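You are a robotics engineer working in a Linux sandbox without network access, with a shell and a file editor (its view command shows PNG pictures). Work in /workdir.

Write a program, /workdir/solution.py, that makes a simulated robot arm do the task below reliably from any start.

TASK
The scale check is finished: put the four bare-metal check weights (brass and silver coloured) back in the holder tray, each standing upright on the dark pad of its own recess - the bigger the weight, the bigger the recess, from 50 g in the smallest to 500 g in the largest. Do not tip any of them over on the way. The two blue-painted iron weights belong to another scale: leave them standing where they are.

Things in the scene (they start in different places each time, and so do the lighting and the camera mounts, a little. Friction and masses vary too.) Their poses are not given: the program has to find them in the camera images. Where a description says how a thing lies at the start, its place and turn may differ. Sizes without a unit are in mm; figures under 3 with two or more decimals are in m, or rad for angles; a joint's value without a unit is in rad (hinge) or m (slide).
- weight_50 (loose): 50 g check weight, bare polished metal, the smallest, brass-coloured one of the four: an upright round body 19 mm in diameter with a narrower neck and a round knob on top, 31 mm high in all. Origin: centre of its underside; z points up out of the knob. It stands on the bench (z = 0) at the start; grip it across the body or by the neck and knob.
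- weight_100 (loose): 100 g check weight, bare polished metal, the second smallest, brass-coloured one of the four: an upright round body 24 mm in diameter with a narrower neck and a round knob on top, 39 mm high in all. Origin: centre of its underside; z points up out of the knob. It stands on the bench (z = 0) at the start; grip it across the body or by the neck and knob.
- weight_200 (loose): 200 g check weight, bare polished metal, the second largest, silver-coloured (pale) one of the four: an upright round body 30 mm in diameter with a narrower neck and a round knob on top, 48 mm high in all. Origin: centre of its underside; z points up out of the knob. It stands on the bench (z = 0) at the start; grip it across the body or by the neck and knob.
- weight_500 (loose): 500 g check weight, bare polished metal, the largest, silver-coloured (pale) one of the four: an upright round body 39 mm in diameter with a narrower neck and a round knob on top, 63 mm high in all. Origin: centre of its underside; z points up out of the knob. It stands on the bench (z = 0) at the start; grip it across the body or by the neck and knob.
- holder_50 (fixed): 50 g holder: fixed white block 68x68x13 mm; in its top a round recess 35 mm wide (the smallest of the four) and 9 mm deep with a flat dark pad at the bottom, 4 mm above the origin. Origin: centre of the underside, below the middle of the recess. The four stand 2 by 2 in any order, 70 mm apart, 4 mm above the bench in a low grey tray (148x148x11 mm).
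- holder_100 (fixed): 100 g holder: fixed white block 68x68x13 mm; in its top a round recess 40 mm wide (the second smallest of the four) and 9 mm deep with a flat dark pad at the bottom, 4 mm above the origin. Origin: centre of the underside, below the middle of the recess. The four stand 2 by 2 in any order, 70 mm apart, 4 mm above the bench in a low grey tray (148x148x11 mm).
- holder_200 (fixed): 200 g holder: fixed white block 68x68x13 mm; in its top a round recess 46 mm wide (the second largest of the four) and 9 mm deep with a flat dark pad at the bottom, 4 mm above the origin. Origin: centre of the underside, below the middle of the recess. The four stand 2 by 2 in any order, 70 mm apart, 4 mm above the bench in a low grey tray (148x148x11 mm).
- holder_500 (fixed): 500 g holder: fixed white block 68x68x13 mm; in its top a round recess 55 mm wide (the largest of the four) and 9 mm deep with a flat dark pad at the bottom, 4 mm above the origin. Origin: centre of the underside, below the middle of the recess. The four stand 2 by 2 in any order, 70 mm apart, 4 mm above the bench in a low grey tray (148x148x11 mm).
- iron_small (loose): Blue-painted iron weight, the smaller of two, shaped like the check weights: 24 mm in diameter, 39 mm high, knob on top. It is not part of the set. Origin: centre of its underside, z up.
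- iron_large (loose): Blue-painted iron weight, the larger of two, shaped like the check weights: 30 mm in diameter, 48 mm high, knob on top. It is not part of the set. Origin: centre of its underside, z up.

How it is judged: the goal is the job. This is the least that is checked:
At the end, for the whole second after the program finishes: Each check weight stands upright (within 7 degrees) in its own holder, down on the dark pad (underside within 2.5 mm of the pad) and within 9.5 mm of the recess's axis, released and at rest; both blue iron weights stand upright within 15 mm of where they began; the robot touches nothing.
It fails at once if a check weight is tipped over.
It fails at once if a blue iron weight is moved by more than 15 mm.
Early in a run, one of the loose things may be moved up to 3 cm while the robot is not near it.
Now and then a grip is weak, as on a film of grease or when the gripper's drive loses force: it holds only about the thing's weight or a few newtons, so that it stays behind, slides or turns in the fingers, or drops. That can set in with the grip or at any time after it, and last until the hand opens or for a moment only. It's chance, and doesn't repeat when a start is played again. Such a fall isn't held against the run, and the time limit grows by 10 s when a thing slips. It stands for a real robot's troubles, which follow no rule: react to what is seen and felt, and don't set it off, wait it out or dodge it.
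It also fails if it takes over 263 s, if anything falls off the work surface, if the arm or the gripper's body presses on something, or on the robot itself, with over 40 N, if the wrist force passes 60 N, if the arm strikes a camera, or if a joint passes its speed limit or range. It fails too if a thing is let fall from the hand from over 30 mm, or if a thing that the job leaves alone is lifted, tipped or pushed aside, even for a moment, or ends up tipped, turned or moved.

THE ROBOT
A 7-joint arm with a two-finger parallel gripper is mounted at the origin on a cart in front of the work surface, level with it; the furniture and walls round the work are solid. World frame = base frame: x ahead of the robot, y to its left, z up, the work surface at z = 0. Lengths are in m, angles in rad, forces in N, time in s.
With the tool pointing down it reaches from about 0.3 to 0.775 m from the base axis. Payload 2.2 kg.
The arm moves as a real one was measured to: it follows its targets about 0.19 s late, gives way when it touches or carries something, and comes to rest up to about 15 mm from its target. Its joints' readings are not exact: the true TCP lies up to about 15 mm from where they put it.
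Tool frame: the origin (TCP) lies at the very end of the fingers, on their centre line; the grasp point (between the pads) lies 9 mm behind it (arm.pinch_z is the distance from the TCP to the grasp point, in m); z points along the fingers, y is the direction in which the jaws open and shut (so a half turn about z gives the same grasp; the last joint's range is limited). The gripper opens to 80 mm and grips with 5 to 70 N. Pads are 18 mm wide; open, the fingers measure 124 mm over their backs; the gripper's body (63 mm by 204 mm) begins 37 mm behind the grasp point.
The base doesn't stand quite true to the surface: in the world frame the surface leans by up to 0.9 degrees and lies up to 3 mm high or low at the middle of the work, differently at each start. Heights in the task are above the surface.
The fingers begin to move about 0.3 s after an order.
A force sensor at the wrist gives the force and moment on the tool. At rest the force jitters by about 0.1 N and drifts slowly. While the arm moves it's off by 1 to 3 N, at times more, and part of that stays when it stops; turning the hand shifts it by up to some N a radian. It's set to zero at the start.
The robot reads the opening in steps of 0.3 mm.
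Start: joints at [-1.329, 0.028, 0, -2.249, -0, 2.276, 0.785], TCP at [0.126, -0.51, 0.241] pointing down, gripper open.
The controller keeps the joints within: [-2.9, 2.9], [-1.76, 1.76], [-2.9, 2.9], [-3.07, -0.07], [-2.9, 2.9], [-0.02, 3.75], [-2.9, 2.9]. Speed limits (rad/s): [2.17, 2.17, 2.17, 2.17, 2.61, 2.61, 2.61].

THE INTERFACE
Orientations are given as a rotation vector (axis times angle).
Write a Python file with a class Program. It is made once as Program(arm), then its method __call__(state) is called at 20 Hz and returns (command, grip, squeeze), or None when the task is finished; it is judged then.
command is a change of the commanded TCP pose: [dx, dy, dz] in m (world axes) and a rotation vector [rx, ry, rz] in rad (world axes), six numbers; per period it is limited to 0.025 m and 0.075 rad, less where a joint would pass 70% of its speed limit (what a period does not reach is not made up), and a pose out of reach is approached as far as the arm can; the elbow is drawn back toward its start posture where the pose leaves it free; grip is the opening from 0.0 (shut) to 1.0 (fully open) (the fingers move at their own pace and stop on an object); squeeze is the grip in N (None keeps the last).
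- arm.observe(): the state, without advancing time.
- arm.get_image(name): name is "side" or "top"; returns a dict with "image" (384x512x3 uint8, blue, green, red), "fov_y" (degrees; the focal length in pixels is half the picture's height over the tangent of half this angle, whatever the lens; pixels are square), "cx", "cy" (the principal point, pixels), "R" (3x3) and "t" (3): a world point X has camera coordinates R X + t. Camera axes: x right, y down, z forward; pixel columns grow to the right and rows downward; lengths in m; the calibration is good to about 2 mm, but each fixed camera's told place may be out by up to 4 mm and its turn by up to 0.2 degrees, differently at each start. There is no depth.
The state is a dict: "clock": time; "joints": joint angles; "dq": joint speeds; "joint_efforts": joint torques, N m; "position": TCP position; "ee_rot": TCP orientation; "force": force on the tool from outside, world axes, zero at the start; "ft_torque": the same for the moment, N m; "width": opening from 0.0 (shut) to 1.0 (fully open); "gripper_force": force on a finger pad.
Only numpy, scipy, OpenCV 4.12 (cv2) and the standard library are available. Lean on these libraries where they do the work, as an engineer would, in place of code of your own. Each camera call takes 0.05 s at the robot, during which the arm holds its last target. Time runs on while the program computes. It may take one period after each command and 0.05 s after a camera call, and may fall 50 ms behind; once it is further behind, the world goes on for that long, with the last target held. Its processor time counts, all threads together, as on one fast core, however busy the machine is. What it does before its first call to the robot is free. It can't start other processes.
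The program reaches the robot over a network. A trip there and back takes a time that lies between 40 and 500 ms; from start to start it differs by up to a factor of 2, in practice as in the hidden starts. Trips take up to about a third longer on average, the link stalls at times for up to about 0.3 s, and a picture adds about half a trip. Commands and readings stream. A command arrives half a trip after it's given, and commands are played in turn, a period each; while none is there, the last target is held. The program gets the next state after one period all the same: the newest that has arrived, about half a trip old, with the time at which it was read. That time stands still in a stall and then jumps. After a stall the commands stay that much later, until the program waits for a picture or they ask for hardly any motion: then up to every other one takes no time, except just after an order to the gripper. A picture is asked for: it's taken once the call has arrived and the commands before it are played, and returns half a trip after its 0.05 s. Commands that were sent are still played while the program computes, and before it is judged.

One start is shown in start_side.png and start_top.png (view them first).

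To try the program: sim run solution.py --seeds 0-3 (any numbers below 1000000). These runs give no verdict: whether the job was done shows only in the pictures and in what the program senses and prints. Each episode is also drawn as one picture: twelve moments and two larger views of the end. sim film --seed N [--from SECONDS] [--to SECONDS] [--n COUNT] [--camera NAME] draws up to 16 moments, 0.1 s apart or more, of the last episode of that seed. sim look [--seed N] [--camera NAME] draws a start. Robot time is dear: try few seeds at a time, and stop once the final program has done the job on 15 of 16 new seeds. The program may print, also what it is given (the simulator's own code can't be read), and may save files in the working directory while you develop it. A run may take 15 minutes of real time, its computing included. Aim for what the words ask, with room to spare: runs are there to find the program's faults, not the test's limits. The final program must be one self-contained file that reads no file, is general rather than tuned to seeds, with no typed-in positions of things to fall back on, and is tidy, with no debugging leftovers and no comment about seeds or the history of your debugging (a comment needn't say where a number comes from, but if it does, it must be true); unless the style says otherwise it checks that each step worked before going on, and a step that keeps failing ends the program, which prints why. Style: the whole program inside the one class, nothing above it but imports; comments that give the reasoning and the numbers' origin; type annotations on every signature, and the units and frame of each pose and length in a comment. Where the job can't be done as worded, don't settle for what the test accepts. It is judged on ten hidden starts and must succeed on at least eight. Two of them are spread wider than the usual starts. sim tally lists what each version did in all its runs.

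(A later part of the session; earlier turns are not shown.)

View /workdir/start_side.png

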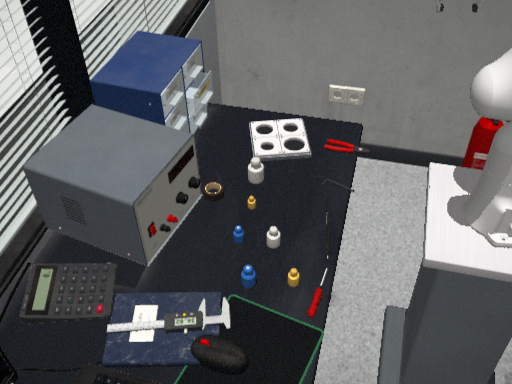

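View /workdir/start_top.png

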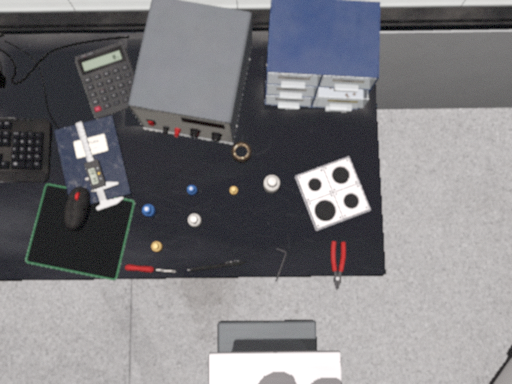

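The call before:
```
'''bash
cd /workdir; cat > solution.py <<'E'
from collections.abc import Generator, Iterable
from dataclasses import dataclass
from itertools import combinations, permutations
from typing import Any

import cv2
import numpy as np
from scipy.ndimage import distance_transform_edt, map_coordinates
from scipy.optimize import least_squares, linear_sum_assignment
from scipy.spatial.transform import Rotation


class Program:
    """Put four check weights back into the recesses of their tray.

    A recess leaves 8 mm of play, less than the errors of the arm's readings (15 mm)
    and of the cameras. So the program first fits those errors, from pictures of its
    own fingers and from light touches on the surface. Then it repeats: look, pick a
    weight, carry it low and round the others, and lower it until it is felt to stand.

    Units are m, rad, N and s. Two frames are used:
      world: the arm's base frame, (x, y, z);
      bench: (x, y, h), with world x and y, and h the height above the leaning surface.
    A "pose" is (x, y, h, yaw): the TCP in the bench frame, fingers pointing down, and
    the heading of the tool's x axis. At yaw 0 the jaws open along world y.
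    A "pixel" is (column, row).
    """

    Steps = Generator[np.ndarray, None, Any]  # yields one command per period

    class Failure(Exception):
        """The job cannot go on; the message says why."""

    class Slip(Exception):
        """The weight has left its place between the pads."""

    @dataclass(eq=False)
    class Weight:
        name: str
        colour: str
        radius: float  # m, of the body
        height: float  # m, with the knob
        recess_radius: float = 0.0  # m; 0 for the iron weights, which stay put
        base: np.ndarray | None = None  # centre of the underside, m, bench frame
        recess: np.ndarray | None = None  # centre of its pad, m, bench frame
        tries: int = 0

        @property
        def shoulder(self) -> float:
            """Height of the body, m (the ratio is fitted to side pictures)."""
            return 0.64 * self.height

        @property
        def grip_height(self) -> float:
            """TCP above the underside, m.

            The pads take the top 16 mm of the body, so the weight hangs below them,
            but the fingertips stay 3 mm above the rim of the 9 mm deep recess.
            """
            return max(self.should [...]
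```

View /workdir/Z.png

```text
data/cap_0_43831.pk t 0.61 0.02 [-0.  -0.  -0.1  0.1  0.1 -0.1  0.1  0.   0.1 -0.1] [0.79, 0.76, 0.78, 0.74, 0.79, 0.8, 0.82, 0.82, 0.8, 0.75, 0.77, 0.8]
    ['200 g y0/0 r20/20 h39 c25 t0.06', '50 g y-70/-35 r18/20 h60 c16 t0.05', '100 g y0/0 r20/20 h35 c17 t0.04', '500 g y-14/-14 r20/20 h43 c17 t0.04']
data/cap_1_44198.pk t 0.48 0.03 [ 0.  -0.1 -0.   0.1  0.  -0.  -0.   0.1  0.1 -0.2] [0.78, 0.76, 0.78, 0.75, 0.77, 0.77, 0.83, 0.82, 0.81, 0.8, 0.78, 0.8]
    ['100 g y-29/0 r20/6 h35 c6 t0.08', '50 g y70/10 r18/19 h30 c21 t0.06', '200 g y-5/0 r20/20 h39 c40 t0.06', '500 g y14/14 r20/20 h43 c29 t0.05']
data/cap_2_81897.pk t 0.51 0.01 [-0.1 -0.  -0.1 -0.1 -0.   0.1  0.2  0.  -0.1  0. ] [0.78, 0.79, 0.77, 0.75, 0.73, 0.74, 0.84, 0.85, 0.8, 0.79, 0.78, 0.8]
    ['100 g y0/0 r20/20 h35 c58 t0.10', '200 g y0/10 r13/17 h39 c23 t0.07', '50 g y59/-20 r20/20 h30 c32 t0.07', '500 g y-10/10 r20/20 h43 c32 t0.06']
data/cap_3_82342.pk t 0.67 0.03 [-0.2  0.  -0.1  0.3  0.1  nan  nan  0.1 -0.1 -0.2] [0.8, 0.77, 0.78, 0.73, 0.74, 0.76, 0.81, 0.8, 0.78, 0.73, 0.74, 0.76]
    ['100 g y-5/0 r20/20 h35 c17 t0.10', '50 g y14/0 r20/20 h30 c37 t0.08', '200 g y-10/-29 r20/20 h39 c32 t0.07', '500 g y0/-35 r20/20 h43 c30 t0.06']
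data/cap_4_83898.pk t 0.61 0.03 [-0.1  0.1  0.2 -0.   0.2  nan  nan  nan -0.1 -0.1] [0.8, 0.78, 0.78, 0.76, 0.78, 0.75, 0.83, 0.8, 0.78, 0.74, 0.7, 0.74]
    ['200 g y-55/0 r20/20 h54 c14 t0.10', '100 g y-14/0 r20/20 h35 c31 t0.08', '50 g y59/59 r20/20 h45 c14 t0.06', '500 g y20/20 r20/20 h43 c29 t0.06']
data/cap_5_84054.pk t 0.58 0.03 [-0.1 -0.  -0.   0.1  nan  nan  nan  nan  nan  nan] [0.78, 0.78, 0.77, 0.76, 0.77, 0.75, 0.36, 0.57, 0.75, 0.73, 0.69, 0.7]
    ['200 g y-75/0 r20/20 h39 c19 t0.10', '100 g y14/59 r18/20 h35 c15 t0.08', '50 g y14/0 r20/20 h30 c18 t0.07', '500 g y25/25 r20/20 h58 c21 t0.06']
data/cap_6_90627.pk t 0.51 0.03 [-0.  -0.   0.  -0.  -0.1  0.1  0.1  0.   0.1 -0.1] [0.8, 0.79, 0.78, 0.77, 0.77, 0.76, 0.81, 0.81, 0.79, 0.79, 0.75, 0.78]
    ['500 g y-5/0 r20/20 h43 c31 t0.11', '200 g y0/0 r20/20 h39 c28 t0.08', '50 g y55/80 r18/18 h30 c17 t0.07', '100 g y0/50 r20/18 h35 c20 t0.06']
data/cap_7_91797.pk t 0.57 0.03 [-0.1  0.1  0.  -0.   nan  nan  nan  nan  0.2 -0.2] [0.8, 0.75, 0.78, 0.74, 0.77, 0.77, 0.8, 0.75, 0.74, 0.71, 0.69, 0.68]
    ['200 g y-35/0 r20/20 h39 c19 t0.10', '50 g y-75/0 r18/20 h30 c27 t0.09', '100 g y-45/45 r18/18 h35 c14 t0.09', '500 g y20/20 r20/20 h43 c29 t0.08']
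data/cap_8_93303.pk t 0.59 0.03 [ 0.   0.   0.2  0.  -0.   nan  nan  0.1  0.  -0.4] [0.78, 0.77, 0.77, 0.76, 0.74, 0.76, 0.83, 0.77, 0.78, 0.74, 0.73, 0.75]
    ['200 g y0/0 r20/20 h39 c14 t0.10', '50 g y-45/-45 r17/20 h60 c23 t0.08', '100 g y10/0 r20/20 h35 c22 t0.07', '500 g y-20/-20 r20/20 h73 c41 t0.06']
data/cap_9_93528.pk t 0.60 0.03 [ 0.1 -0.   0.1  0.1 -0.3 -0.1  nan  nan  0.1  0. ] [0.78, 0.78, 0.77, 0.75, 0.74, 0.75, 0.81, 0.8, 0.77, 0.77, 0.7, 0.7]
    ['200 g y29/0 r20/20 h39 c32 t0.10', '50 g y-50/-45 r20/20 h30 c28 t0.10', '100 g y10/10 r20/20 h35 c37 t0.07', '500 g y-20/-20 r20/20 h43 c32 t0.07']
data/cap_10_99033.pk t 0.73 0.03 [-0.  -0.1  0.1 -0.1  0.   0.1  0.  -0.1 -0.1  0.1] [0.78, 0.76, 0.78, 0.77, 0.8, 0.82, 0.83, 0.81, 0.79, 0.77, 0.78, 0.79]
    ['100 g y40/0 r20/20 h35 c13 t0.07', '500 g y20/20 r20/20 h43 c24 t0.05', '50 g y-14/-14 r20/17 h80 c20 t0.05', '200 g y-5/-5 r20/13 h89 c14 t0.05']
data/cap_11_99281.pk t 0.51 0.02 [ 0.1 -0.  -0.   0.1  0.  -0.1  0.   0.  -0.1 -0. ] [0.78, 0.75, 0.79, 0.75, 0.79, 0.76, 0.86, 0.84, 0.83, 0.81, 0.8, 0.8]
    ['100 g y40/0 r20/20 h50 c23 t0.09', '500 g y0/0 r20/20 h73 c27 t0.07', '50 g y85/59 r18/18 h30 c14 t0.06', '200 g y14/14 r20/20 h39 c30 t0.06']
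data/cap_12_101940.pk t 0.43 0.02 [ 0.1  0.  -0.   0.1 -0.   nan  nan  nan -0.1 -0. ] [0.76, 0.78, 0.77, 0.76, 0.71, 0.73, 0.82, 0.78, 0.77, 0.69, 0.64, 0.65]
    ['200 g y80/0 r17/20 h39 c25 t0.11', '100 g y-5/45 r17/20 h35 c22 t0.10', '50 g y0/0 r20/20 h30 c15 t0.09', '500 g y14/14 r20/20 h58 c21 t0.08']
data/cap_13_102005.pk t 0.56 0.03 [-0.1 -0.  -0.1  0.1  0.   0.1 -0.2  0.1 -0.1  0.1] [0.78, 0.77, 0.78, 0.77, 0.8, 0.74, 0.81, 0.79, 0.79, 0.76, 0.76, 0.77]
    ['100 g y20/0 r18/20 h35 c14 t0.10', '200 g y20/20 r20/17 h39 c22 t0.08', '50 g y20/-10 r17/20 h30 c25 t0.07', '500 g y14/20 r20/20 h43 c25 t0.06']
```

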